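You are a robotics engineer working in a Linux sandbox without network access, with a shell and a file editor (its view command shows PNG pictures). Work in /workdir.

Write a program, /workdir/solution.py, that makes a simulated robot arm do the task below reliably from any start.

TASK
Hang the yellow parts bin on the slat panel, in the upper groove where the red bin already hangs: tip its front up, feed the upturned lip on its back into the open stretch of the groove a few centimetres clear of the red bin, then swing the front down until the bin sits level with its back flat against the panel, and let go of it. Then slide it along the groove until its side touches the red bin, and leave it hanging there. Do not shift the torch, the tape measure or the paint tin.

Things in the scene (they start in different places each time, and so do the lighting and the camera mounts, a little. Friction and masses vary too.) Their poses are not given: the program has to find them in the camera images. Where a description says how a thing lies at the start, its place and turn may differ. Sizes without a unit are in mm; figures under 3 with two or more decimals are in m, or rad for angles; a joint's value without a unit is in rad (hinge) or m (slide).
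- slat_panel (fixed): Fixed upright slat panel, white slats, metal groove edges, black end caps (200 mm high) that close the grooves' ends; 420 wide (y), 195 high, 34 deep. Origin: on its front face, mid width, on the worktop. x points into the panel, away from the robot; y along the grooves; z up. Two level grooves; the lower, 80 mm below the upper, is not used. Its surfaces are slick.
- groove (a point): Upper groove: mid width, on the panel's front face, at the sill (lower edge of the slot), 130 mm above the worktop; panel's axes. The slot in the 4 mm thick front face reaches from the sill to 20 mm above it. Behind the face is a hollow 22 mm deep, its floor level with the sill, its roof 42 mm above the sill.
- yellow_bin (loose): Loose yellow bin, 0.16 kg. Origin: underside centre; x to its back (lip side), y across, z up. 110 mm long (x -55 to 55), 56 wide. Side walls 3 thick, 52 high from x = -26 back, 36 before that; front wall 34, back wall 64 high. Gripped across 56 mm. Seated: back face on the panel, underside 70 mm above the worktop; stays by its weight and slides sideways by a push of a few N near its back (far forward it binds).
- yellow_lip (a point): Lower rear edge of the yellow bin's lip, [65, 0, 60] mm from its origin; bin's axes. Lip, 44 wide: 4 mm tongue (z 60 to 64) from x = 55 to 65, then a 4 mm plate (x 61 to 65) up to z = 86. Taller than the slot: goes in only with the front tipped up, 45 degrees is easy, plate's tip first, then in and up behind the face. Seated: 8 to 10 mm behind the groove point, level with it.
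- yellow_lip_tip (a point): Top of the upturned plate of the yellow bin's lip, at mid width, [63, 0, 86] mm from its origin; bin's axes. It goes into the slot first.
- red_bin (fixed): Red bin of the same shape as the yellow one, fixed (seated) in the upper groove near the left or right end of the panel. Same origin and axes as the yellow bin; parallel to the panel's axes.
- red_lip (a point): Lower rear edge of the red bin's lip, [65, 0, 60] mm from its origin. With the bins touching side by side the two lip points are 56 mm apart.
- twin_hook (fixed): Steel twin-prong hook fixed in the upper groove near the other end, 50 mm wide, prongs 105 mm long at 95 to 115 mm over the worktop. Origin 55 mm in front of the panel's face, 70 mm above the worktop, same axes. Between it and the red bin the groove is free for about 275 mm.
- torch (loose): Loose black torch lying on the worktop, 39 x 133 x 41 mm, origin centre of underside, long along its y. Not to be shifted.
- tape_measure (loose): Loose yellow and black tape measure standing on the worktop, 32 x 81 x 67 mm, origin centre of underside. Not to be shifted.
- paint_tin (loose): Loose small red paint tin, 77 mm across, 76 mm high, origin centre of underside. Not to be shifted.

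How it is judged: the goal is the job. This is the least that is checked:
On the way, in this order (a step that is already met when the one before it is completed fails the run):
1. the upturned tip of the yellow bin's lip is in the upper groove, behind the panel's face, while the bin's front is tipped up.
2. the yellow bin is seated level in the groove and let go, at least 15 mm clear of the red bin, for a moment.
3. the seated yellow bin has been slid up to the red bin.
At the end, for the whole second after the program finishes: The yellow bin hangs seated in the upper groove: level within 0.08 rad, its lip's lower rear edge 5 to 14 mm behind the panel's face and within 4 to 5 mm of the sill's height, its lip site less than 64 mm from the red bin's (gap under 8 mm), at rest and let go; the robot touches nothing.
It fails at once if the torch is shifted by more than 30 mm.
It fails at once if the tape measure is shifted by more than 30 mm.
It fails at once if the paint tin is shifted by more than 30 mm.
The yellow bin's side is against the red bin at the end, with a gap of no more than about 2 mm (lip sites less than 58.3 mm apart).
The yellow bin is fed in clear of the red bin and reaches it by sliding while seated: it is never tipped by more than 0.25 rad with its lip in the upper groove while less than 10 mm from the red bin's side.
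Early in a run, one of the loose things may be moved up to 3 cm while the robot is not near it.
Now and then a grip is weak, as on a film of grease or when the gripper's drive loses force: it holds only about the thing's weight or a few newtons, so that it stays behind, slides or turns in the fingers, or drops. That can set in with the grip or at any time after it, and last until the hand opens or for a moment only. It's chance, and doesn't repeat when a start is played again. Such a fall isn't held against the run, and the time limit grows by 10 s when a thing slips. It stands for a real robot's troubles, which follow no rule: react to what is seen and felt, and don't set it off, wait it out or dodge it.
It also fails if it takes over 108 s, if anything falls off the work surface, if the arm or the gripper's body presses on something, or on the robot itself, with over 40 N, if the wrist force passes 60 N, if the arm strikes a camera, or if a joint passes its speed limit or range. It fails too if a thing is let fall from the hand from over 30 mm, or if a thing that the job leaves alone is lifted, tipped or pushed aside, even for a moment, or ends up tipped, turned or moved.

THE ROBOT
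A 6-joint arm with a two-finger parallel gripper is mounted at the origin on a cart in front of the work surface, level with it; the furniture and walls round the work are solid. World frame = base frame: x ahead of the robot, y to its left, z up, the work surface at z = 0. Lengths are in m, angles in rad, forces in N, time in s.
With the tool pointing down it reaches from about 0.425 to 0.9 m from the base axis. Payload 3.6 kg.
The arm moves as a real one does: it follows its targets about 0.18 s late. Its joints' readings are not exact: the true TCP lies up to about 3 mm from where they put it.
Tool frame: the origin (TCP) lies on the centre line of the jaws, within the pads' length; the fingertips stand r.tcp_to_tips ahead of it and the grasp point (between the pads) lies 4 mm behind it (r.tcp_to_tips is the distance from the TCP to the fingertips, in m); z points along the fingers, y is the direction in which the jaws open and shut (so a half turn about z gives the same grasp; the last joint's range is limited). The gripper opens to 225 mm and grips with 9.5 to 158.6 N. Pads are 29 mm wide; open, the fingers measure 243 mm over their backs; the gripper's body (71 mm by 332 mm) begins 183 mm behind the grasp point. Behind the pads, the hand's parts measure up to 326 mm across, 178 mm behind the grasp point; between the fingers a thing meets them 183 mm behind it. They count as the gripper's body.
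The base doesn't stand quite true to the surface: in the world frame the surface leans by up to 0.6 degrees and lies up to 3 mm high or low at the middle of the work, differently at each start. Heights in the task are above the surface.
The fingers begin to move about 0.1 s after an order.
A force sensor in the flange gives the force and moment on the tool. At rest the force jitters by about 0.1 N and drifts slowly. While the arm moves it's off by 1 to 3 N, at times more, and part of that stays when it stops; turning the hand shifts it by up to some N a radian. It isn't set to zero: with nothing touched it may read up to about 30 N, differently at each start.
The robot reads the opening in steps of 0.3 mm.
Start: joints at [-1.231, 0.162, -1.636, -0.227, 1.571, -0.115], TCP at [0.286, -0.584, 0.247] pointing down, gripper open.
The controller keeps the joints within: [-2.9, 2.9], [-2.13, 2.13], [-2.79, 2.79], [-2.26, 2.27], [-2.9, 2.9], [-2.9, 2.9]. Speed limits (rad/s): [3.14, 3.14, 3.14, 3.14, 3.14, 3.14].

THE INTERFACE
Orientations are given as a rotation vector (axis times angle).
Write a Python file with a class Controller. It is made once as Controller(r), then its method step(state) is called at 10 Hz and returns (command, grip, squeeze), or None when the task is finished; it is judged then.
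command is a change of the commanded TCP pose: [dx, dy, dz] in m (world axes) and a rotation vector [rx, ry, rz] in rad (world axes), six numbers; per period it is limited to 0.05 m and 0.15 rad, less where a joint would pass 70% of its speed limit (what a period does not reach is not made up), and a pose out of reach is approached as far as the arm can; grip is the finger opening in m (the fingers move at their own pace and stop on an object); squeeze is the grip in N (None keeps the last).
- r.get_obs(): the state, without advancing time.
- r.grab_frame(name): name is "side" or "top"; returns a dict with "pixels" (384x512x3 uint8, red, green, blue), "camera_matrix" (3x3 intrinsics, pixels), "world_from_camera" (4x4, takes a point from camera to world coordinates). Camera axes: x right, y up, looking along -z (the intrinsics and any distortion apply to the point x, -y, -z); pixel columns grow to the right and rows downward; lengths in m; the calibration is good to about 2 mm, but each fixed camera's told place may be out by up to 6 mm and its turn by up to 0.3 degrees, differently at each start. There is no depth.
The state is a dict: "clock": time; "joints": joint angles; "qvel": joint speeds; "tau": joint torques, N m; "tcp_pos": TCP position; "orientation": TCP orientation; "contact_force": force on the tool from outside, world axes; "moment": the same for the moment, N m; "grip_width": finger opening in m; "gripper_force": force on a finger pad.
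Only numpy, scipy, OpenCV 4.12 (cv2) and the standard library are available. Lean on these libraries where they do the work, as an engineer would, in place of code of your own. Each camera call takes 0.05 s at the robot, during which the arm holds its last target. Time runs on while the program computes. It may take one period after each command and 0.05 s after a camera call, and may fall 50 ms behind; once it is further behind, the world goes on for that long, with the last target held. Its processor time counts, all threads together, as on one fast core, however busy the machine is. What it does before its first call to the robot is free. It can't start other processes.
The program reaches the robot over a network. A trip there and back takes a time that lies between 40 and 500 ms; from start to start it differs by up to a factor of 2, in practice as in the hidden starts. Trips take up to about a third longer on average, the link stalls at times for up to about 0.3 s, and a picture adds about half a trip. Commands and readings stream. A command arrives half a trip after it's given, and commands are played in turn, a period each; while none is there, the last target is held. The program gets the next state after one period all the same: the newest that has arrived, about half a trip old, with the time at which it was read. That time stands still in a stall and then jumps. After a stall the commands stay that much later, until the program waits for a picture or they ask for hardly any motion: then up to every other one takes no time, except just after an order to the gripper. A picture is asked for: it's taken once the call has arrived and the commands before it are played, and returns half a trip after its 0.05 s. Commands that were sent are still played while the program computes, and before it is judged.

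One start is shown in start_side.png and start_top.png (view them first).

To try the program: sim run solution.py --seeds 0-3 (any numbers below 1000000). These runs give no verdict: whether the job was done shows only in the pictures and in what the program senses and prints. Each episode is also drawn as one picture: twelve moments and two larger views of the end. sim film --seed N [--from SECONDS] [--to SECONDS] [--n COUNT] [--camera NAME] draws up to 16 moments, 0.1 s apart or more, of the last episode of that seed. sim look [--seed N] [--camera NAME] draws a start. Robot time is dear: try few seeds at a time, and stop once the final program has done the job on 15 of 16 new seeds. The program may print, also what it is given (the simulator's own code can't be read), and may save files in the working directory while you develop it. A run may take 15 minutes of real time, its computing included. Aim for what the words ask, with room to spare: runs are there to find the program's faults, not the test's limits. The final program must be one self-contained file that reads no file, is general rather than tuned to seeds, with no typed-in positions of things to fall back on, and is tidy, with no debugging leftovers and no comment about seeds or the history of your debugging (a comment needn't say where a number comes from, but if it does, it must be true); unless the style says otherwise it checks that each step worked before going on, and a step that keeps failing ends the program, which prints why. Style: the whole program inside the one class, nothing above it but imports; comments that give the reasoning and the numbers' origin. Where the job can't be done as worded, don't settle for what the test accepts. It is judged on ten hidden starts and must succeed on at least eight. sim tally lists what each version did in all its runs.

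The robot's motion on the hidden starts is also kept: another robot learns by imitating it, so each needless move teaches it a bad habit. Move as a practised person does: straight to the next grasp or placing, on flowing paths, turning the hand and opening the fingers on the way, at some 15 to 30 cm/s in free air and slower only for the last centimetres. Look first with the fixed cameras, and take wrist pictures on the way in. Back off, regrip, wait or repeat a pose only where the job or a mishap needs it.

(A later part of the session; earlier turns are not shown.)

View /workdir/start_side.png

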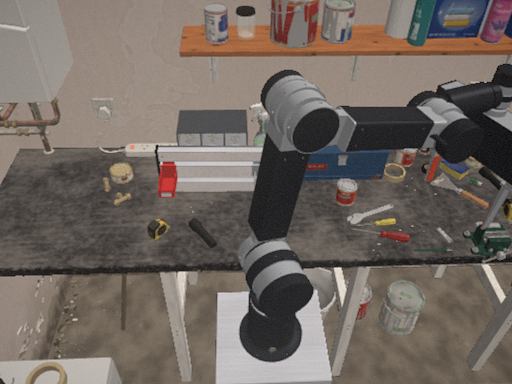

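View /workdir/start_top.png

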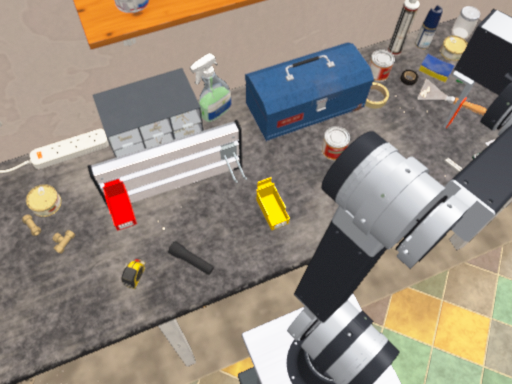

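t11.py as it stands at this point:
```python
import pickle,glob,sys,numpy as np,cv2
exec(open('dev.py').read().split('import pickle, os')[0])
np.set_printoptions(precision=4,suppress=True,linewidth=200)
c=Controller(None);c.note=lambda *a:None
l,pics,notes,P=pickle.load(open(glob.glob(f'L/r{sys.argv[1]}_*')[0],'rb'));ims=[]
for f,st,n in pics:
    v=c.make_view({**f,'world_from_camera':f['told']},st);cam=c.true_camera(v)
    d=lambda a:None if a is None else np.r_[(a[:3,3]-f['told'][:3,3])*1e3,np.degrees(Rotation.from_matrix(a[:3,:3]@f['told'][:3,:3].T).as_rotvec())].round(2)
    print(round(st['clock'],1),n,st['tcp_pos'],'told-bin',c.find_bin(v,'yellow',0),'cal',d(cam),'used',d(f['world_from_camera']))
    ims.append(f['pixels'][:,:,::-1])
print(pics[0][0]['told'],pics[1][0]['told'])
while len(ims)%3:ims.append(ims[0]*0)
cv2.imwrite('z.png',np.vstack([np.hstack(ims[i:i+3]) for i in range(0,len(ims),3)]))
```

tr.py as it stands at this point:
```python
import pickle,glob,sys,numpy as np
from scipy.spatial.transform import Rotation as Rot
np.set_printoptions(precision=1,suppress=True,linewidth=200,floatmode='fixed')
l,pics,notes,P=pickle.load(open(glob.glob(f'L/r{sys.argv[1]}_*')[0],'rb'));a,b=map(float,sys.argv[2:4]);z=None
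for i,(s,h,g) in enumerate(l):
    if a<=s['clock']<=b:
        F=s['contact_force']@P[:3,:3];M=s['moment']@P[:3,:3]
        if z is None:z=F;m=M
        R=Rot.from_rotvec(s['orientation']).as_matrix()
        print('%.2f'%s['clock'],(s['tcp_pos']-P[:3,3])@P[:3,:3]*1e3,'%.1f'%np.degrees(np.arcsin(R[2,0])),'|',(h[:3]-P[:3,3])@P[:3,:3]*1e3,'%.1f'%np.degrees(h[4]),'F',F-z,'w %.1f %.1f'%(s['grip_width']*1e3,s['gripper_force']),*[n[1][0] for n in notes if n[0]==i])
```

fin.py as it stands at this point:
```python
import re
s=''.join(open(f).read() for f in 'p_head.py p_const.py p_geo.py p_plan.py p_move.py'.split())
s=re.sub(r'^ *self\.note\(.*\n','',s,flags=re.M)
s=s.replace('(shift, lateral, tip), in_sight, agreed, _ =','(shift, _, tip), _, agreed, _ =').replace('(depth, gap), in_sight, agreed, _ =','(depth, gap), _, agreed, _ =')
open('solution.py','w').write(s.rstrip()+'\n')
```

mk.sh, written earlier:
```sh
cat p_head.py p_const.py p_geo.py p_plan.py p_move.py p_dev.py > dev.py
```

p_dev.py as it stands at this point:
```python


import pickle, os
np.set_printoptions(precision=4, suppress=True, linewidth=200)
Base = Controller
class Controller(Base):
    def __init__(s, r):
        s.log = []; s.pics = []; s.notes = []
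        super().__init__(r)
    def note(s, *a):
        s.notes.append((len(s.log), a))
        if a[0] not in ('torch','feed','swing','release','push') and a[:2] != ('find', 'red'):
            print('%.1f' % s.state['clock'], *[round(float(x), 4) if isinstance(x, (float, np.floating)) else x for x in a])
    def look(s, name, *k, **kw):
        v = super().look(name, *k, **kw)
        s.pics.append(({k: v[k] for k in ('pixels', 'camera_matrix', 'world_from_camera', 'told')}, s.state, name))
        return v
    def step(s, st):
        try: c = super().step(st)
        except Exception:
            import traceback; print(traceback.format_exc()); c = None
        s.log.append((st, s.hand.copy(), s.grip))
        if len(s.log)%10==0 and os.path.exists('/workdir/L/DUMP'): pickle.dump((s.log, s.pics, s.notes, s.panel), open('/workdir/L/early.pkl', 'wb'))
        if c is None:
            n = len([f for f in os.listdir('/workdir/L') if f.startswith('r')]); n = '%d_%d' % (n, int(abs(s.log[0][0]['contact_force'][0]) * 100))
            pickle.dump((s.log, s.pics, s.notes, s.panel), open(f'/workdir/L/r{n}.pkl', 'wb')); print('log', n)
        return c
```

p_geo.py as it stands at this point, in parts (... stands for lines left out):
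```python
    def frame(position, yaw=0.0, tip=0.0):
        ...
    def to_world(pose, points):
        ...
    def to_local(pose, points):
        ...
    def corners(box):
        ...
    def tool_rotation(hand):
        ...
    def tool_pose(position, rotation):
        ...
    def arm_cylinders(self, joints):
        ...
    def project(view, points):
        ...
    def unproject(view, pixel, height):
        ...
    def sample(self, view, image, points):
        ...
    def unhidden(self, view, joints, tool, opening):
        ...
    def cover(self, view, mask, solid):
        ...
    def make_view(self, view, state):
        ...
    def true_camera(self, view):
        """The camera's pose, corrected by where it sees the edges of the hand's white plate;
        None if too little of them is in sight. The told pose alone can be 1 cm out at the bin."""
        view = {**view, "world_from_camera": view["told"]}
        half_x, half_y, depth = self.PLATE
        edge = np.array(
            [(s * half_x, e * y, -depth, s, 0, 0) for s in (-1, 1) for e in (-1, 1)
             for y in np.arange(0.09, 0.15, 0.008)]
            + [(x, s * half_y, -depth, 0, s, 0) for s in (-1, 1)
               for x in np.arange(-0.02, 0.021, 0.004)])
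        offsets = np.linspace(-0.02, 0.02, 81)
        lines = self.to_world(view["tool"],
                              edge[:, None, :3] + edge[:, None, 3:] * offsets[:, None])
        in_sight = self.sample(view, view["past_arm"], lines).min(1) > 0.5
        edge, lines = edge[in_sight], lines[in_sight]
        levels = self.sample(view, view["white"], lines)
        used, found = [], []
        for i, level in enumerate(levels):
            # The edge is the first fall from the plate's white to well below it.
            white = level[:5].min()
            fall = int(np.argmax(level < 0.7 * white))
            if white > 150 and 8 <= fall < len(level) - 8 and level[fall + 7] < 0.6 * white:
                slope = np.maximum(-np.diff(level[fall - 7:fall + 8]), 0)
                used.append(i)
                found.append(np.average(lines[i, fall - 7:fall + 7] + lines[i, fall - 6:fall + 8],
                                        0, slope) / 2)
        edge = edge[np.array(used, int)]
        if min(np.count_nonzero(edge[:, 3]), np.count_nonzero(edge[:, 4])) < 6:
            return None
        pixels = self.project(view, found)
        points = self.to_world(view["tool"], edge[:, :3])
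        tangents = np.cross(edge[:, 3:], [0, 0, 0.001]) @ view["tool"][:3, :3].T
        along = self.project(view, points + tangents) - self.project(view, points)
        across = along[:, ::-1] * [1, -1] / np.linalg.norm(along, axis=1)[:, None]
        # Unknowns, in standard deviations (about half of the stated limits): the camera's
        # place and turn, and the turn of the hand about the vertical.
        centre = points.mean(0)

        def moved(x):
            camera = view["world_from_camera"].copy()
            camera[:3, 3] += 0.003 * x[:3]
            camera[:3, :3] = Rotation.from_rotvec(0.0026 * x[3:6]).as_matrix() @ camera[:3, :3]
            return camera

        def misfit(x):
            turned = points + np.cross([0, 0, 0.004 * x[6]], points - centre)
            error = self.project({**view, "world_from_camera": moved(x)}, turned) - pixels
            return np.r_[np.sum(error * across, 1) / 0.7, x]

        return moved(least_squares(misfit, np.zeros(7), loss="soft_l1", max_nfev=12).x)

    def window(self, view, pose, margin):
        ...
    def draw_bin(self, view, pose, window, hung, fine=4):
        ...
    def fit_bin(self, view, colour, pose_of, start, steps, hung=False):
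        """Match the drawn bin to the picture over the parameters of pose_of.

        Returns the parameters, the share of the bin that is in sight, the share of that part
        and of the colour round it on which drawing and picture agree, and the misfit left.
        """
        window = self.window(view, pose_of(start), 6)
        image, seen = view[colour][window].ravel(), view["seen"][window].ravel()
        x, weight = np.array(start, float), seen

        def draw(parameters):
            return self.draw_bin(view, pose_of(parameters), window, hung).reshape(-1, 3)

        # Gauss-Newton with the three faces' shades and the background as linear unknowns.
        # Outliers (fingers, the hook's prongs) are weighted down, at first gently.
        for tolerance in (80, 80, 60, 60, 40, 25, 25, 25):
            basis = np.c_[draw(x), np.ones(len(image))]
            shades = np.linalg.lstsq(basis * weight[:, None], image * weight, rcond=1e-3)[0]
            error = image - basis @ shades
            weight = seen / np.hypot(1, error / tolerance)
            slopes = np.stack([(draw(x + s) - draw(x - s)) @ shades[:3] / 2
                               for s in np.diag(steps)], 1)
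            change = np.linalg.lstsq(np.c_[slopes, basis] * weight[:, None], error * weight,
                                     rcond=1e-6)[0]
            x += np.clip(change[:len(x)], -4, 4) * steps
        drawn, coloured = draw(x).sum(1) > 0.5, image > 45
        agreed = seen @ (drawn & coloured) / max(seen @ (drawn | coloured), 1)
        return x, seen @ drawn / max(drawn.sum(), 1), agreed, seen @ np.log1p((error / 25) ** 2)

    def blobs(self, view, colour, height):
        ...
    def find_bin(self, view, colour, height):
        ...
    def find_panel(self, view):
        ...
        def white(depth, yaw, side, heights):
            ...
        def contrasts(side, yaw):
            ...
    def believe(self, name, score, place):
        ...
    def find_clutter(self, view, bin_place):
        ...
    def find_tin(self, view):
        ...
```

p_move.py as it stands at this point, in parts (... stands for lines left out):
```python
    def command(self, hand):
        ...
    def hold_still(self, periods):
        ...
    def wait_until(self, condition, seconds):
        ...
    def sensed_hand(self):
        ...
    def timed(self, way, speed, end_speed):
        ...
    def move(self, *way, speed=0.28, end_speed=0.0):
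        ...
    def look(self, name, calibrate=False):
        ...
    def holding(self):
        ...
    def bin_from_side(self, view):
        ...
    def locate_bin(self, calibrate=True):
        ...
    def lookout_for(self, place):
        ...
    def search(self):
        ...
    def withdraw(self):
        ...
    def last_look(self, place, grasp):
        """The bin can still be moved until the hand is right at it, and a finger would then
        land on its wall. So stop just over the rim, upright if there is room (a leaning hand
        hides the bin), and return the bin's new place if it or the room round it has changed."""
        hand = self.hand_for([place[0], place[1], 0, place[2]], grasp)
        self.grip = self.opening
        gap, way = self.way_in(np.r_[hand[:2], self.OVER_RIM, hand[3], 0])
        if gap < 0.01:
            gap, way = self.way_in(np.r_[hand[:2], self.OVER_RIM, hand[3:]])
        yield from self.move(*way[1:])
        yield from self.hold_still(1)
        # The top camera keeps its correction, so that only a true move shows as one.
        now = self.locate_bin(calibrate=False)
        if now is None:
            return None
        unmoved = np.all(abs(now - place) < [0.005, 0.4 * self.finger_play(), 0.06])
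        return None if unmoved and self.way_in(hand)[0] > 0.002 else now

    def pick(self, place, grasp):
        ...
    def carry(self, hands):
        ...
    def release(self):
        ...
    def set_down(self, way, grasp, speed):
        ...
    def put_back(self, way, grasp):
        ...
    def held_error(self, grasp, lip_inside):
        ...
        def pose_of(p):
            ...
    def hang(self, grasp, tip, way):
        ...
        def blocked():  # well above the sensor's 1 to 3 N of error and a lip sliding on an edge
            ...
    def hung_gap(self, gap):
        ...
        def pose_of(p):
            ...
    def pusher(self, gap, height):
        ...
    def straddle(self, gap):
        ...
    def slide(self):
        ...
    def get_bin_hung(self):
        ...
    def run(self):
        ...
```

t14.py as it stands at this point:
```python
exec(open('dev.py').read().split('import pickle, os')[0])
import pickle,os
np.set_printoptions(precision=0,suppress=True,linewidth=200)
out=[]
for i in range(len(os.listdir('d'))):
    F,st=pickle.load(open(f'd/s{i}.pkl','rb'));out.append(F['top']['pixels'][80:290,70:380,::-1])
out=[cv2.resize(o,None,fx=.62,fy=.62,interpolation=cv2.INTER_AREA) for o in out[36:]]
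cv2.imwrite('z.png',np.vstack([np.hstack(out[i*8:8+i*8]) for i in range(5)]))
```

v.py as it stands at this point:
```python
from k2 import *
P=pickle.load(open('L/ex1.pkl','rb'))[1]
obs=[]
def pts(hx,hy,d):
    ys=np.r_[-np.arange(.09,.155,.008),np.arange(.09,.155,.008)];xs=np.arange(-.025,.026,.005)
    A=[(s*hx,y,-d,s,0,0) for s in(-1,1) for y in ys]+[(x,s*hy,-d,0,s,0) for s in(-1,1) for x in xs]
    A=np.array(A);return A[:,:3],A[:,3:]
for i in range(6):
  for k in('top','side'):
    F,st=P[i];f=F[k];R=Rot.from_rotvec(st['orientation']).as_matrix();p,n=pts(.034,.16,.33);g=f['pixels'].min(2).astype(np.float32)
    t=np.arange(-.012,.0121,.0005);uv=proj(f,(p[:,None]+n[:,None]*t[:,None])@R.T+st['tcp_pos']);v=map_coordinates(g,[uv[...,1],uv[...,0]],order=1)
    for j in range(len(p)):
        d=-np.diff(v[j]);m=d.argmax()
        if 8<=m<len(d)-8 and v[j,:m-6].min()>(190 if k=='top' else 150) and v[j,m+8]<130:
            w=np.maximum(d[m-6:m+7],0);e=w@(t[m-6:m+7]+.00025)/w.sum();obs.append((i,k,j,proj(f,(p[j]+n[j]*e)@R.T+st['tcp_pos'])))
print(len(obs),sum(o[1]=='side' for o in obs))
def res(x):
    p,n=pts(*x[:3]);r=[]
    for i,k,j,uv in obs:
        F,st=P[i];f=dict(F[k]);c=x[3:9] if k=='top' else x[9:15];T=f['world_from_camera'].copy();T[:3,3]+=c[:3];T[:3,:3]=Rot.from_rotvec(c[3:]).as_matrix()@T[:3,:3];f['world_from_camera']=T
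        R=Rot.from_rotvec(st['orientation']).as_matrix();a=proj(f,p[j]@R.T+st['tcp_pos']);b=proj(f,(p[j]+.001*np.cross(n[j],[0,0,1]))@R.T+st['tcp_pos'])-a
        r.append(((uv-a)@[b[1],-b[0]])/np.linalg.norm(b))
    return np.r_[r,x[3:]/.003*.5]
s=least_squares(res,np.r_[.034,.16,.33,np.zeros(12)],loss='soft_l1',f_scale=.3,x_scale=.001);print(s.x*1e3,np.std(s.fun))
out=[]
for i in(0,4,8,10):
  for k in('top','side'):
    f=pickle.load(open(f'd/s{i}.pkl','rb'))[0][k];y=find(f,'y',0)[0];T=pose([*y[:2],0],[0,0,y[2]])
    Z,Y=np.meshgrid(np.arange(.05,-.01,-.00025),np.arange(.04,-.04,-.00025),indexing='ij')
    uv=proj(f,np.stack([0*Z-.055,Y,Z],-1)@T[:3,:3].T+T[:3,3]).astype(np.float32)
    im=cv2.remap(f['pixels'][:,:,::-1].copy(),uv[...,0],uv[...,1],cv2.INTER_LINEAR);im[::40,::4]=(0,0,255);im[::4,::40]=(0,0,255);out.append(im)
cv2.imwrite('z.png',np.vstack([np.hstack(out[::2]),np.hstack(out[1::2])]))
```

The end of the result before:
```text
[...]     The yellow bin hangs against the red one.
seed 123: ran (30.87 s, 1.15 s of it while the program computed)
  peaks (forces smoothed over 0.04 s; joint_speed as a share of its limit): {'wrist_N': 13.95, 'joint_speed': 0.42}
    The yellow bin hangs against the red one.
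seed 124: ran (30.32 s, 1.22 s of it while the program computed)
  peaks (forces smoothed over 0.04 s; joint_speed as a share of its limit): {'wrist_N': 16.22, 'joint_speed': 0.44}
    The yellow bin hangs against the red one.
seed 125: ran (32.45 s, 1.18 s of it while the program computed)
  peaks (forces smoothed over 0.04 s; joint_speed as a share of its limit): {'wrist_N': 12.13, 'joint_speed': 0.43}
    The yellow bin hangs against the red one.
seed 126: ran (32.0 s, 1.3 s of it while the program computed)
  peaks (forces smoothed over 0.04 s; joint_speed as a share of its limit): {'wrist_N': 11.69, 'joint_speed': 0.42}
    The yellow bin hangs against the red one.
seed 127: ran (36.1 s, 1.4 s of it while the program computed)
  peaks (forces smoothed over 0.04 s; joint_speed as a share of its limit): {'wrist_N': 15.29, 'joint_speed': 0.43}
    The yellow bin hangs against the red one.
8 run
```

```bash
cd /workdir; sim film --seed 120 --from 3.5 --to 6.9 --n 12 --camera side; sed -i 's/len(s.log)%10==0 and/len(s.log)%3==0 and/' p_dev.py; sh mk.sh; touch L/DUMP; sim run dev.py --seeds 120; rm L/DUMP; cp L/early.pkl L/r120_0.pkl; python3 t11.py 120; python3 tr.py 120 3 8
```

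View /workdir/pics/part_3_120.png

View /workdir/z.png

```text
picture: /workdir/pics/part_3_120.png
seed 120: stopped at 6.96 s: the force at the wrist passed 60 N (6.96 s, 0.8 s of it while the program computed)
  peaks (forces smoothed over 0.04 s; joint_speed as a share of its limit): {'wrist_N': 63.44, 'joint_speed': 0.19}
  printed:
    0.2 panel [0.6352 0.2875] 0.0587 -1 0.323
    0.2 find yellow [ 0.4936 -0.182  -0.3397] 1.0 0.9359 [367, 1442]
    0.7 tin 115.4481 0.56 -0.34
    3.8 panel [0.635  0.2878] 0.0615 -1 0.324
    3.8 find yellow [ 0.4946 -0.1827 -0.3376] 0.9794 0.9392 [353, 1345]
    3.8 plan [0.01  0.034 0.   ] 0.0 0.076
    5.5 panel [0.635  0.2878] 0.0615 -1 0.324
    5.5 find yellow [ 0.4824 -0.1689 -0.2589] 0.1809 0.9115 [113, 313]
    5.5 find yellow [0.3981 0.3456 2.6041] 1.0 0.1071 [420, 436]
    6.1 find yellow [ 0.4819 -0.1633 -0.3206] 0.9513 0.6858 [111, 542]
    6.1 tin 119.3594 0.564 -0.348
seed 120 drawn, picture: /workdir/pics/film_146_120.png
1 run
0.2 top [ 0.2854 -0.5837  0.246 ] told-bin [ 0.4943 -0.1867 -0.3397] cal [ 0.53  1.09 -1.31  0.11  0.02  0.04] used [ 0.53  1.09 -1.31  0.11  0.02  0.04]
0.7 side [ 0.2855 -0.5837  0.246 ] told-bin None cal None used [0. 0. 0. 0. 0. 0.]
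3.8 top [ 0.5028 -0.2021  0.1797] told-bin [ 0.4942 -0.1866 -0.3401] cal [ 0.55  1.96 -0.1   0.01  0.05  0.14] used [ 0.55  1.96 -0.1   0.01  0.05  0.14]
5.5 top [ 0.5046 -0.1866  0.0796] told-bin None cal [ 0.06  1.59 -1.39  0.04  0.11  0.14] used [ 0.55  1.96 -0.1   0.01  0.05  0.14]
6.1 side [ 0.5041 -0.1863  0.0785] told-bin None cal [ 0.05 -2.31  0.95 -0.1  -0.05 -0.12] used [ 0.05 -2.31  0.95 -0.1  -0.05 -0.12]
[[-0.4127  0.793  -0.4481 -0.0975]
 [-0.9108 -0.3567  0.2077  0.263 ]
 [ 0.0049  0.4938  0.8696  1.2502]
 [ 0.      0.      0.      1.    ]] [[-0.0506  0.6809 -0.7306 -0.7223]
 [-0.9987 -0.0346  0.037   0.0887]
 [-0.0001  0.7316  0.6818  1.2523]
 [ 0.      0.      0.      1.    ]]
3.08 [-189.8 -525.7  187.7] 0.3 | [-161.2 -480.8  180.0] 0.0 F [0.0 0.0 0.0] w 75.9 0.0
3.19 [-178.7 -509.2  187.4] 0.5 | [-161.2 -480.8  180.0] 0.0 F [-0.1  1.3  0.4] w 75.9 0.0
3.29 [-171.1 -497.3  185.7] 0.4 | [-161.2 -480.8  180.0] 0.0 F [0.3 1.1 0.3] w 75.9 0.0
3.39 [-166.2 -488.8  183.3] 0.3 | [-161.1 -479.9  178.0] 0.0 F [ 0.6  2.0 -0.2] w 75.9 0.0 find panel find torch plan
4.15 [-162.0 -480.7  179.5] -0.0 | [-160.9 -477.3  172.2] 0.0 F [0.2 1.2 0.0] w 75.9 0.0
4.25 [-162.0 -480.6  179.5] -0.0 | [-160.6 -473.4  162.2] 0.0 F [0.2 1.3 0.1] w 75.9 0.0
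4.34 [-162.0 -480.6  179.4] -0.1 | [-160.2 -468.8  148.0] 0.0 F [-0.4  1.4 -0.3] w 75.9 0.0
4.43 [-160.8 -480.9  179.9] 0.1 | [-159.9 -465.2  129.7] 0.0 F [-1.1  1.4 -0.6] w 75.9 0.0
4.54 [-158.2 -480.8  178.9] 0.4 | [-159.9 -464.8  112.2] 0.0 F [0.5 0.7 3.1] w 75.9 0.0
4.65 [-158.6 -477.2  169.9] 0.3 | [-159.9 -464.8   97.2] 0.0 F [-2.0  1.1  2.3] w 75.9 0.0
4.75 [-158.5 -473.1  157.9] 0.3 | [-159.9 -464.8   86.6] 0.0 F [-0.9  2.0  1.9] w 75.9 0.0
4.84 [-158.2 -469.7  143.9] 0.2 | [-159.9 -464.8   80.1] 0.0 F [0.4 2.3 0.8] w 75.9 0.0
4.95 [-158.1 -467.4  125.7] 0.2 | [-159.9 -464.8   78.0] 0.0 F [ 0.5  1.6 -1.5] w 75.9 0.0
5.04 [-158.1 -466.6  111.1] 0.2 | [-159.9 -464.8   78.0] 0.0 F [-0.0  1.5 -1.5] w 75.9 0.0
5.15 [-158.4 -466.1   96.8] 0.2 | [-159.9 -464.8   76.2] 0.0 F [ 1.0  1.8 -1.1] w 75.9 0.0 find panel find find find tin
6.28 [-159.8 -465.2   78.5] 0.1 | [-159.9 -464.8   70.8] 0.0 F [0.9 1.2 0.1] w 75.9 0.0
6.37 [-159.8 -465.2   78.5] 0.1 | [-159.9 -464.8   61.8] 0.0 F [0.9 1.2 0.1] w 75.9 0.0
6.46 [-159.8 -465.1   78.4] 0.0 | [-159.9 -464.8   50.2] 0.0 F [0.6 1.2 0.3] w 75.9 0.0
6.57 [-159.7 -465.2   77.3] 0.1 | [-159.9 -464.8   41.2] 0.0 F [0.7 0.9 1.0] w 75.9 0.0
```

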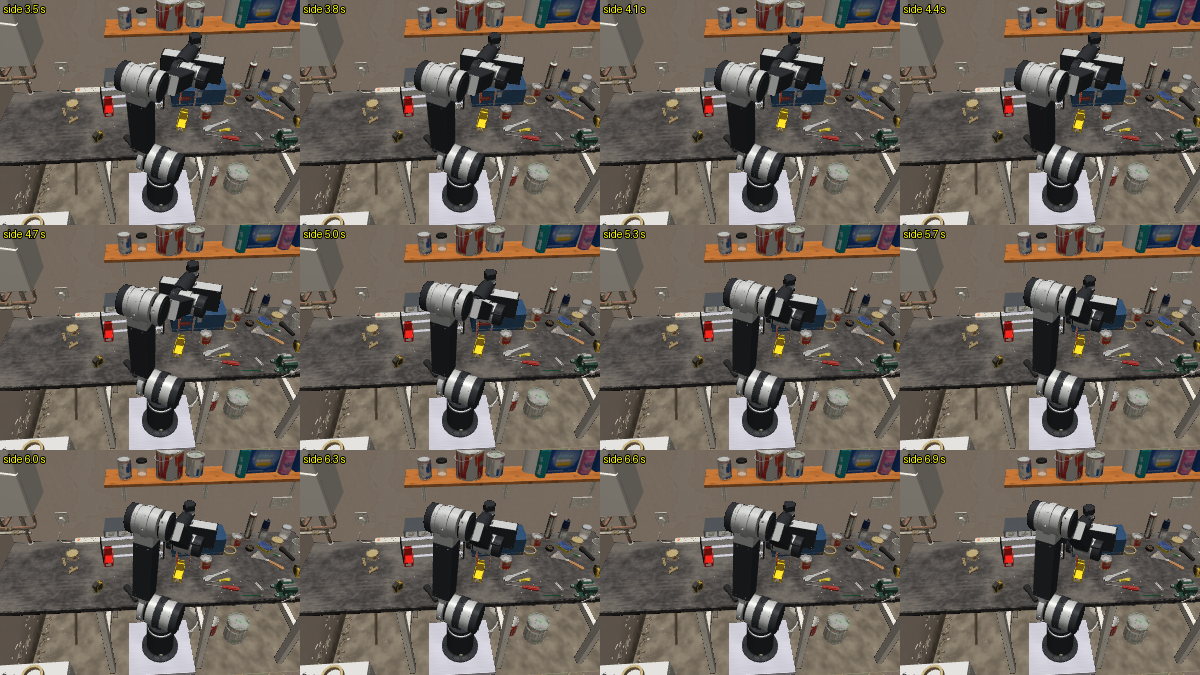

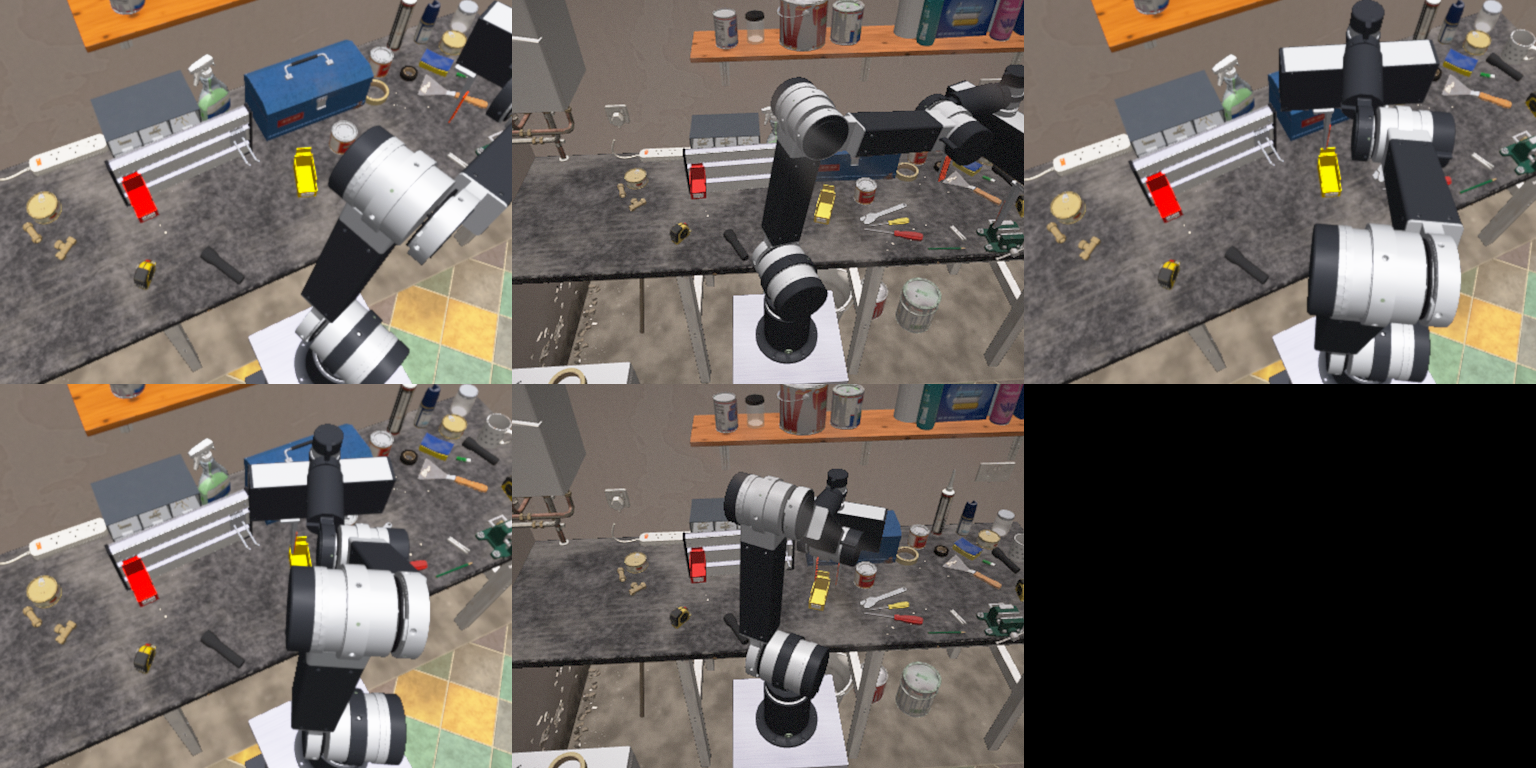

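```bash
cd /workdir; cp dev.py dev_old.py; python3 - <<'E'
def sub(f,a,b):
    s=open(f).read(); assert s.count(a)==1,(f,a,s.count(a)); open(f,'w').write(s.replace(a,b))
sub('p_geo.py','''        drawn, coloured = draw(x).sum(1) > 0.5, image > 45
''','''        # Faces in shade have little colour, but much for their brightness.
        coloured = image > np.clip(0.4 * view["grey"][window].ravel(), 18, 45)
        drawn = draw(x).sum(1) > 0.5
''')
sub('p_move.py','''        if now is None:
            return None
        unmoved''','''        if now is None:  # hidden from both cameras: look from higher up
            yield from self.move(np.r_[self.hand[:2], 0.18, self.hand[3:]])
            return (yield from self.search())
        unmoved''')
E
sh mk.sh; cat > t17.py <<'E'
import pickle,glob,numpy as np
from multiprocessing import Pool
def load(g):
    d={};exec(open(g).read().split('import pickle, os')[0],d);return d['Controller']
O,N=load('dev_old.py'),load('dev.py')
def f(a):
    name,fr,st=a;r=[]
    for C in (O,N):
        c=C(None);n=[];c.note=lambda *a:n.append(a);p=c.find_bin(c.make_view(fr,st),'yellow',0);r.append([(round(float(x[3]),2),round(float(x[4]),2)) for x in n])
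    return name,r
J=[]
for i in range(76):
    F,st=pickle.load(open(f'd/s{i}.pkl','rb'));J+=[((k,i),F[k],st) for k in F]
for g in glob.glob('L/r*.pkl'):
    pics=pickle.load(open(g,'rb'))[1];J+=[((n+'L',g,round(st['clock'],1)),fr,st) for fr,st,n in pics if 2<st['clock']<8]
R=Pool(4).map(f,J)
for k in ('top','side','topL','sideL'):
    rr=[(n,r) for n,r in R if n[0]==k]
    for j in (0,1):print(k,len(rr),np.percentile([r[j][0][1] for n,r in rr if r[j] and r[j][0][0]>.4],[0,5,10,25,50,100]))
    for n,r in rr:
        if not r[1] or r[1][0][0]<.4 or r[1][0][1]<.8:print('   ',n,r)
E
OMP_NUM_THREADS=1 python3 t17.py
```

```text
top 76 [0.08  0.821 0.904 0.93  0.94  0.96 ]
top 76 [0.09  0.828 0.91  0.93  0.94  0.96 ]
    ('top', 13) [[(1.0, 0.18), (0.1, 0.94)], [(1.0, 0.2), (0.1, 0.95)]]
    ('top', 15) [[(0.39, 0.82), (1.0, 0.12)], [(0.39, 0.81), (1.0, 0.14)]]
    ('top', 71) [[(0.52, 0.73)], [(0.52, 0.73)]]
    ('top', 73) [[(1.0, 0.08), (0.11, 0.86)], [(1.0, 0.09), (0.11, 0.81)]]
    ('top', 74) [[(1.0, 0.11), (0.07, 0.92)], [(1.0, 0.12), (0.07, 0.92)]]
side 76 [0.81 0.87 0.88 0.89 0.91 0.96]
side 76 [0.88 0.9  0.91 0.92 0.92 0.97]
    ('side', 0) [[(0.12, 0.88)], [(0.12, 0.9)]]
    ('side', 1) [[], []]
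    ('side', 3) [[(0.15, 0.79)], [(0.15, 0.85)]]
    ('side', 5) [[], []]
    ('side', 6) [[], []]
    ('side', 11) [[(0.13, 0.87)], [(0.13, 0.87)]]
    ('side', 12) [[], []]
    ('side', 14) [[], []]
    ('side', 18) [[], []]
    ('side', 19) [[], []]
    ('side', 22) [[], []]
    ('side', 23) [[], []]
    ('side', 25) [[], []]
    ('side', 26) [[], []]
    ('side', 30) [[], []]
    ('side', 33) [[], []]
    ('side', 38) [[], []]
    ('side', 42) [[], []]
    ('side', 44) [[(0.16, 0.63)], [(0.16, 0.86)]]
    ('side', 52) [[], []]
    ('side', 53) [[], []]
    ('side', 57) [[(0.13, 0.83)], [(0.13, 0.87)]]
    ('side', 59) [[(0.21, 0.89)], [(0.21, 0.9)]]
    ('side', 60) [[], []]
    ('side', 63) [[], []]
    ('side', 65) [[(0.07, 0.78)], [(0.07, 0.84)]]
    ('side', 66) [[], []]
    ('side', 67) [[], []]
    ('side', 75) [[], []]
topL 55 [0.14   0.14   0.14   0.1975 0.94   0.97  ]
topL 55 [0.16 0.17 0.17 0.22 0.94 0.97]
    ('topL', 'L/r33_709.pkl', 7.0) [[(0.38, 0.94), (1.0, 0.16)], [(0.38, 0.94), (1.0, 0.18)]]
    ('topL', 'L/r32_787.pkl', 6.4) [[(0.3, 0.99), (1.0, 0.14)], [(0.3, 0.98), (1.0, 0.15)]]
    ('topL', 'L/r19_982.pkl', 5.9) [[(1.0, 0.14), (0.05, 0.44)], [(1.0, 0.17), (0.05, 0.42)]]
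    ('topL', 'L/r20_982.pkl', 5.9) [[(1.0, 0.14), (0.05, 0.46)], [(1.0, 0.16), (0.05, 0.43)]]
    ('topL', 'L/r13_571.pkl', 7.1) [[(0.15, 1.0), (1.0, 0.12)], [(0.15, 1.0), (1.0, 0.16)]]
    ('topL', 'L/r16_982.pkl', 5.9) [[(1.0, 0.14), (0.05, 0.42)], [(1.0, 0.17), (0.05, 0.4)]]
    ('topL', 'L/r21_982.pkl', 5.9) [[(1.0, 0.14), (0.05, 0.44)], [(1.0, 0.17), (0.05, 0.42)]]
    ('topL', 'L/r120_0.pkl', 5.5) [[(0.2, 0.92), (1.0, 0.11)], [(0.2, 0.88), (1.0, 0.15)]]
    ('topL', 'L/r31_1506.pkl', 6.7) [[(1.0, 0.17), (0.05, 0.89)], [(1.0, 0.2), (0.05, 0.84)]]
    ('topL', 'L/r103_0.pkl', 6.0) [[(1.0, 0.18)], [(1.0, 0.21)]]
    ('topL', 'L/r6_369.pkl', 4.0) [[(0.29, 0.81), (1.0, 0.19)], [(0.29, 0.8), (1.0, 0.22)]]
    ('topL', 'L/r29_469.pkl', 7.0) [[(1.0, 0.2)], [(1.0, 0.22)]]
    ('topL', 'L/r17_369.pkl', 6.3) [[(1.0, 0.19)], [(1.0, 0.22)]]
    ('topL', 'L/r11_369.pkl', 6.3) [[(1.0, 0.19)], [(1.0, 0.22)]]
    ('topL', 'L/r12_693.pkl', 7.2) [[(0.34, 0.96), (1.0, 0.12)], [(0.34, 0.96), (1.0, 0.15)]]
    ('topL', 'L/r15_982.pkl', 5.9) [[(1.0, 0.14), (0.05, 0.44)], [(1.0, 0.17), (0.05, 0.42)]]
    ('topL', 'L/r30_817.pkl', 6.1) [[(1.0, 0.16)], [(1.0, 0.18)]]
    ('topL', 'L/r27_318.pkl', 6.3) [[(1.0, 0.19)], [(1.0, 0.21)]]
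    ('topL', 'L/r24_1105.pkl', 5.5) [[(1.0, 0.14), (0.05, 0.86)], [(1.0, 0.17), (0.05, 0.85)]]
sideL 30 [0.68   0.8045 0.819  0.8725 0.88   0.95  ]
sideL 30 [0.89   0.9    0.9    0.9025 0.91   0.98  ]
```

```bash
cd /workdir; python3 fin.py; python3 -m pyflakes solution.py; awk 'length>100' solution.py; md5sum solution.py; sim run solution.py --seeds 120,128-133 | grep -v -E "drawn|printed"
```

```text
201e1b457e3570622a6c65758ab3f800  solution.py
seed 120: ran (30.62 s, 1.35 s of it while the program computed)
  peaks (forces smoothed over 0.04 s; joint_speed as a share of its limit): {'wrist_N': 13.58, 'joint_speed': 0.42}
    The yellow bin hangs against the red one.
seed 128: ran (33.56 s, 1.38 s of it while the program computed)
  peaks (forces smoothed over 0.04 s; joint_speed as a share of its limit): {'wrist_N': 18.3, 'joint_speed': 0.43}
    The yellow bin hangs against the red one.
seed 129: ran (32.5 s, 1.77 s of it while the program computed)
  peaks (forces smoothed over 0.04 s; joint_speed as a share of its limit): {'wrist_N': 14.09, 'joint_speed': 0.43}
    The yellow bin hangs against the red one.
seed 130: ran (43.15 s, 1.72 s of it while the program computed)
  peaks (forces smoothed over 0.04 s; joint_speed as a share of its limit): {'wrist_N': 20.02, 'joint_speed': 0.43}
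    The yellow bin hangs against the red one.
seed 131: ran (30.7 s, 1.7 s of it while the program computed)
  peaks (forces smoothed over 0.04 s; joint_speed as a share of its limit): {'wrist_N': 20.58, 'joint_speed': 0.43}
    The yellow bin hangs against the red one.
seed 132: ran (36.18 s, 1.43 s of it while the program computed)
  peaks (forces smoothed over 0.04 s; joint_speed as a share of its limit): {'wrist_N': 11.62, 'joint_speed': 0.43}
    The yellow bin hangs against the red one.
seed 133: ran (30.22 s, 1.18 s of it while the program computed)
  peaks (forces smoothed over 0.04 s; joint_speed as a share of its limit): {'wrist_N': 11.24, 'joint_speed': 0.43}
    The yellow bin hangs against the red one.
7 run
```

```bash
cd /workdir; sim run solution.py --seeds 134-138 | grep -v -E "drawn|printed"; sim film --seed 130 --from 8 --to 38 --n 16 --camera top
```

```text
seed 134: ran (43.17 s, 1.68 s of it while the program computed)
  peaks (forces smoothed over 0.04 s; joint_speed as a share of its limit): {'wrist_N': 13.56, 'joint_speed': 0.44}
    The yellow bin hangs against the red one.
seed 135: ran (25.96 s, 0.88 s of it while the program computed)
  peaks (forces smoothed over 0.04 s; joint_speed as a share of its limit): {'wrist_N': 22.29, 'joint_speed': 0.4}
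    Stopped: the yellow bin is not to be seen hanging by the red one
seed 136: ran (32.72 s, 1.16 s of it while the program computed)
  peaks (forces smoothed over 0.04 s; joint_speed as a share of its limit): {'wrist_N': 13.17, 'joint_speed': 0.44}
    The yellow bin hangs against the red one.
seed 137: ran (32.63 s, 1.14 s of it while the program computed)
  peaks (forces smoothed over 0.04 s; joint_speed as a share of its limit): {'wrist_N': 19.76, 'joint_speed': 0.43}
    The yellow bin hangs against the red one.
seed 138: ran (30.14 s, 0.97 s of it while the program computed)
  peaks (forces smoothed over 0.04 s; joint_speed as a share of its limit): {'wrist_N': 9.06, 'joint_speed': 0.44}
    The yellow bin hangs against the red one.
5 run
picture: /workdir/pics/part_4_130.png
```

View /workdir/pics/part_4_130.png

```bash
cd /workdir; cp $(ls -t pics/film_*_135.png | head -1) z2.png; sim run dev.py --seeds 135,130,134 | grep -v -E " (tin|panel) |drawn"
```

View /workdir/z2.png

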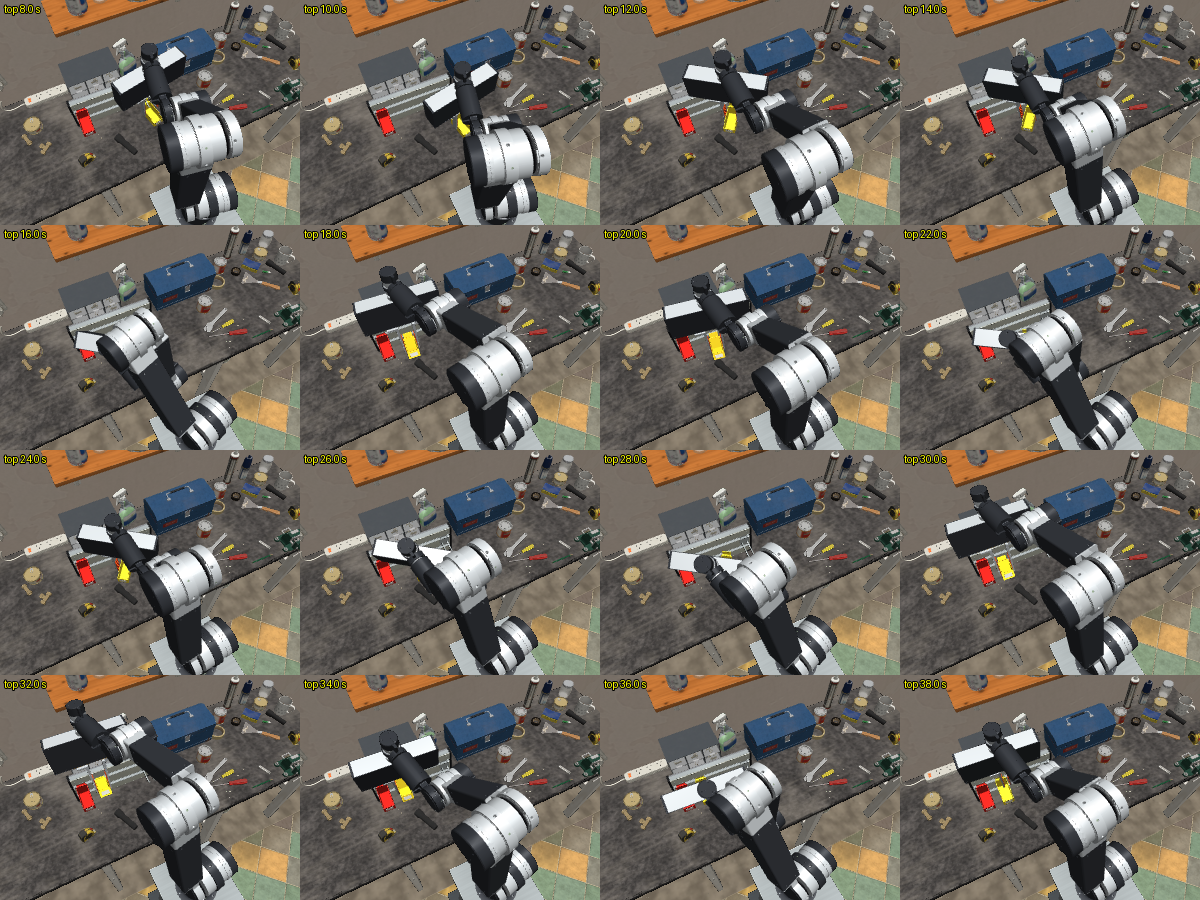

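```text
seed 135: ran (25.96 s, 0.89 s of it while the program computed)
  peaks (forces smoothed over 0.04 s; joint_speed as a share of its limit): {'wrist_N': 22.25, 'joint_speed': 0.4}
  printed:
    0.2 find yellow [ 0.492  -0.0896  0.7607] 1.0 0.927 [193, 1176]
    4.6 find yellow [ 0.5057 -0.0897  0.7675] 1.0 0.9321 [196, 1203]
    4.6 plan [0.01   0.024  0.5236] 0.7854 0.076
    6.7 find yellow [ 0.5182 -0.0781  0.7701] 0.138 0.9392 [24, 26]
    6.7 find yellow [0.4365 0.3454 1.1971] 1.0 0.1195 [437, 373]
    7.3 find yellow [ 0.5072 -0.0888  0.7604] 0.6618 0.9589 [81, 277]
    7.3 find yellow [ 0.4909 -0.0867  0.7617] 1.0 0.9297 [199, 1181]
    9.5 gripped 0.056 39.968
    13.1 held [-0.0056  0.0015  0.0105] 0.8595 0.8753
    15.4 held [ 0.0001  0.0028 -0.0002] 0.6491 0.812
    15.4 force [ 1.8981  0.2458 -4.9959]
    21.3 hung -0.0013 0.0384 0.8286 0.8803
    22.9 red True 0.003
    24.6 hung -0.0013 0.0 0.9244 0.6907
    Stopped: the yellow bin is not to be seen hanging by the red one
    log 35_1712
seed 130: ran (31.76 s, 1.36 s of it while the program computed)
  peaks (forces smoothed over 0.04 s; joint_speed as a share of its limit): {'wrist_N': 25.43, 'joint_speed': 0.43}
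  printed:
    0.3 find yellow [ 0.4972 -0.0022  0.1895] 1.0 0.9476 [357, 1506]
    4.8 find yellow [ 0.5088 -0.0292  0.1943] 0.9483 0.9114 [442, 1222]
    4.8 plan [0.01  0.034 0.   ] 0.0 0.076
    7.2 find yellow [ 0.5088 -0.0294  0.1933] 0.5961 0.9255 [246, 676]
    8.9 gripped 0.056 39.9144
    13.4 find yellow [ 0.5337  0.0918 -0.6384] 0.7298 0.9569 [172, 783]
    13.4 plan [0.01   0.024  0.5411] 0.7854 0.076
    16.0 gripped 0.056 39.9764
    18.8 held [-0.0005 -0.0001 -0.0014] 0.9184 0.8975
    21.0 held [ 0.0038  0.0018 -0.0611] 0.7379 0.8971
    21.0 force [0.0777 0.1758 0.0299]
    26.9 hung -0.002 0.0397 0.8705 0.8983
    28.6 red True 0.003
    30.3 hung -0.0018 0.0001 0.9355 0.8768
    The yellow bin hangs against the red one.
    log 37_219
seed 134: ran (29.91 s, 1.12 s of it while the program computed)
  peaks (forces smoothed over 0.04 s; joint_speed as a share of its limit): {'wrist_N': 13.81, 'joint_speed': 0.44}
  printed:
    0.2 find yellow [ 0.4487 -0.1302 -0.416 ] 1.0 0.9638 [305, 1329]
    3.8 find yellow [ 0.4464 -0.0953 -0.4112] 1.0 0.9482 [313, 1291]
    3.8 plan [0.01  0.034 0.   ] 0.0 0.076
    6.0 find yellow [ 0.4467 -0.0959 -0.4124] 0.218 0.8926 [115, 250]
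    6.0 find yellow [0.3866 0.3506 2.5268] 1.0 0.1988 [679, 698]
    6.5 find yellow [ 0.4454 -0.0958 -0.4161] 0.9633 0.9334 [95, 570]
    6.5 find yellow [ 0.4492 -0.1224 -0.4125] 1.0 0.9638 [310, 1328]
    6.5 find yellow [ 0.4479 -0.1221 -0.42  ] 0.5048 0.9255 [47, 274]
    8.3 gripped 0.056 39.9246
    12.1 find yellow [ 0.5655  0.1868 -0.5048] 0.5488 0.8844 [239, 529]
    12.1 plan [0.01   0.024  0.5411] 0.733 0.076
    14.4 gripped 0.056 39.9347
    16.9 held [-0.0061  0.0002  0.007 ] 0.9015 0.9144
    19.2 held [-0.0012  0.0007 -0.0269] 0.7103 0.9196
    19.2 force [-0.1826 -0.2535 -0.6163]
    25.0 hung -0.0013 0.0409 0.8074 0.9308
    26.8 red True 0.003
    28.5 hung -0.0014 -0.0004 0.9304 0.8537
    The yellow bin hangs against the red one.
    log 36_2535
3 run
```

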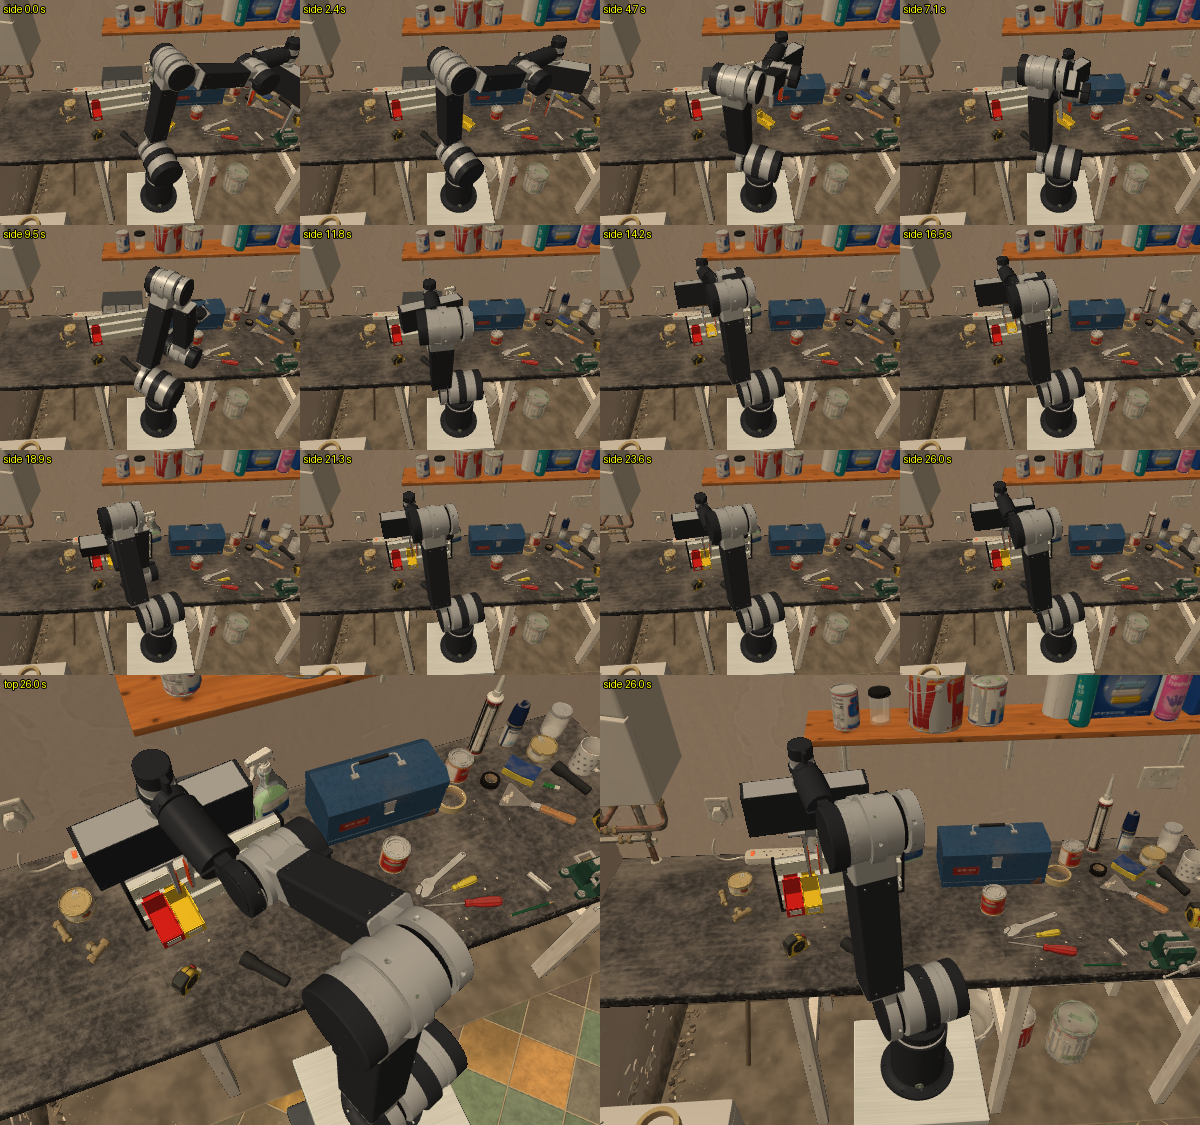

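```bash
cd /workdir; cp dev.py dev_old.py; python3 - <<'E'
def sub(f,a,b):
    s=open(f).read(); assert s.count(a)==1,(f,a,s.count(a)); open(f,'w').write(s.replace(a,b))
sub('p_geo.py','''        # Faces in shade have little colour, but much for their brightness.
        coloured = image > np.clip(0.4 * view["grey"][window].ravel(), 18, 45)
''','''        # Colour is judged against brightness: a face in shade has little, and white slats in
        # warm light have some.
        coloured = image > np.maximum(0.45 * view["grey"][window].ravel(), 18)
''')
sub('p_geo.py','if white > 150 and','if white > 100 and')
E
sh mk.sh; cat > t18.py <<'E'
import pickle,glob,numpy as np
from multiprocessing import Pool
from scipy.spatial.transform import Rotation
np.set_printoptions(precision=2,suppress=True,linewidth=200)
def load(g):
    d={};exec(open(g).read().split('import pickle, os')[0],d);return d['Controller']
O,N=load('dev_old.py'),load('dev.py')
def f(g):
    l,pics,notes,P=pickle.load(open(g,'rb'));out=[]
    pn=[a for k,a in notes if a[0]=='panel']
    if not pn:return g,[],[]
    hs=[a for k,a in notes if a[0]=='hung']
    for h,(fr,st,n) in zip(hs[::-1],pics[::-1]):
        r=[]
        for C in (O,N):
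            c=C(None);v=c.make_view(fr,st)
            r.append(c.fit_bin(v,'yellow',lambda p:P@c.frame([p[0]-.055,pn[-1][3]*(.056+p[1]),.07]),[0,h[2]],np.array([.001,.001]),True)[2])
        out.append(r)
    cal=[]
    for fr,st,n in pics[:-4]:
        if st['clock']<2:continue
        cs=[C(None).true_camera(C(None).make_view({**fr,'world_from_camera':fr['told']},st)) for C in (O,N)]
        c=N(None);pt=np.array([.55,.1,0.]);q=[None if x is None else c.unproject({**fr,'world_from_camera':x},c.project({**fr,'world_from_camera':fr['told']},pt),0)-pt for x in cs]
        if q[0] is None or q[1] is None or np.linalg.norm(q[0]-q[1])>.0007:cal.append((n,round(st['clock'],1),*[None if x is None else x[:2]*1e3 for x in q]))
    return g,out,cal
for g,o,cal in Pool(4).map(f,sorted(glob.glob('L/r*.pkl'))):print(g,np.array(o).ravel(),cal)
E
OMP_NUM_THREADS=1 python3 t18.py;  OMP_NUM_THREADS=1 python3 t17.py | grep -v "^    "
```

```text
top 76 [0.09  0.828 0.91  0.93  0.94  0.96 ]
top 76 [0.09  0.824 0.914 0.93  0.94  0.97 ]
side 76 [0.88 0.9  0.91 0.92 0.92 0.97]
side 76 [0.88  0.89  0.895 0.91  0.92  0.96 ]
topL 61 [0.16   0.17   0.171  0.7225 0.94   0.97  ]
topL 61 [0.15   0.15   0.151  0.7275 0.95   0.98  ]
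sideL 32 [0.89   0.9    0.9    0.9075 0.91   0.98  ]
sideL 32 [0.85   0.89   0.89   0.8975 0.9    0.97  ]
multiprocessing.pool.RemoteTraceback: 
"""
Traceback (most recent call last):
  File "/workdir/t18.py", line 22, in f
    cs=[C(None).true_camera(C(None).make_view({**fr,'world_from_camera':fr['told']},st)) for C in (O,N)]
                                                                        ~~^^^^^^^^
KeyError: 'told'
"""

The above exception was the direct cause of the following exception:

Traceback (most recent call last):
  File "/workdir/t18.py", line 26, in <module>
    for g,o,cal in Pool(4).map(f,sorted(glob.glob('L/r*.pkl'))):print(g,np.array(o).ravel(),cal)
                   ~~~~~~~~~~~^^^^^^^^^^^^^^^^^^^^^^^^^^^^^^^^^
KeyError: 'told'
```

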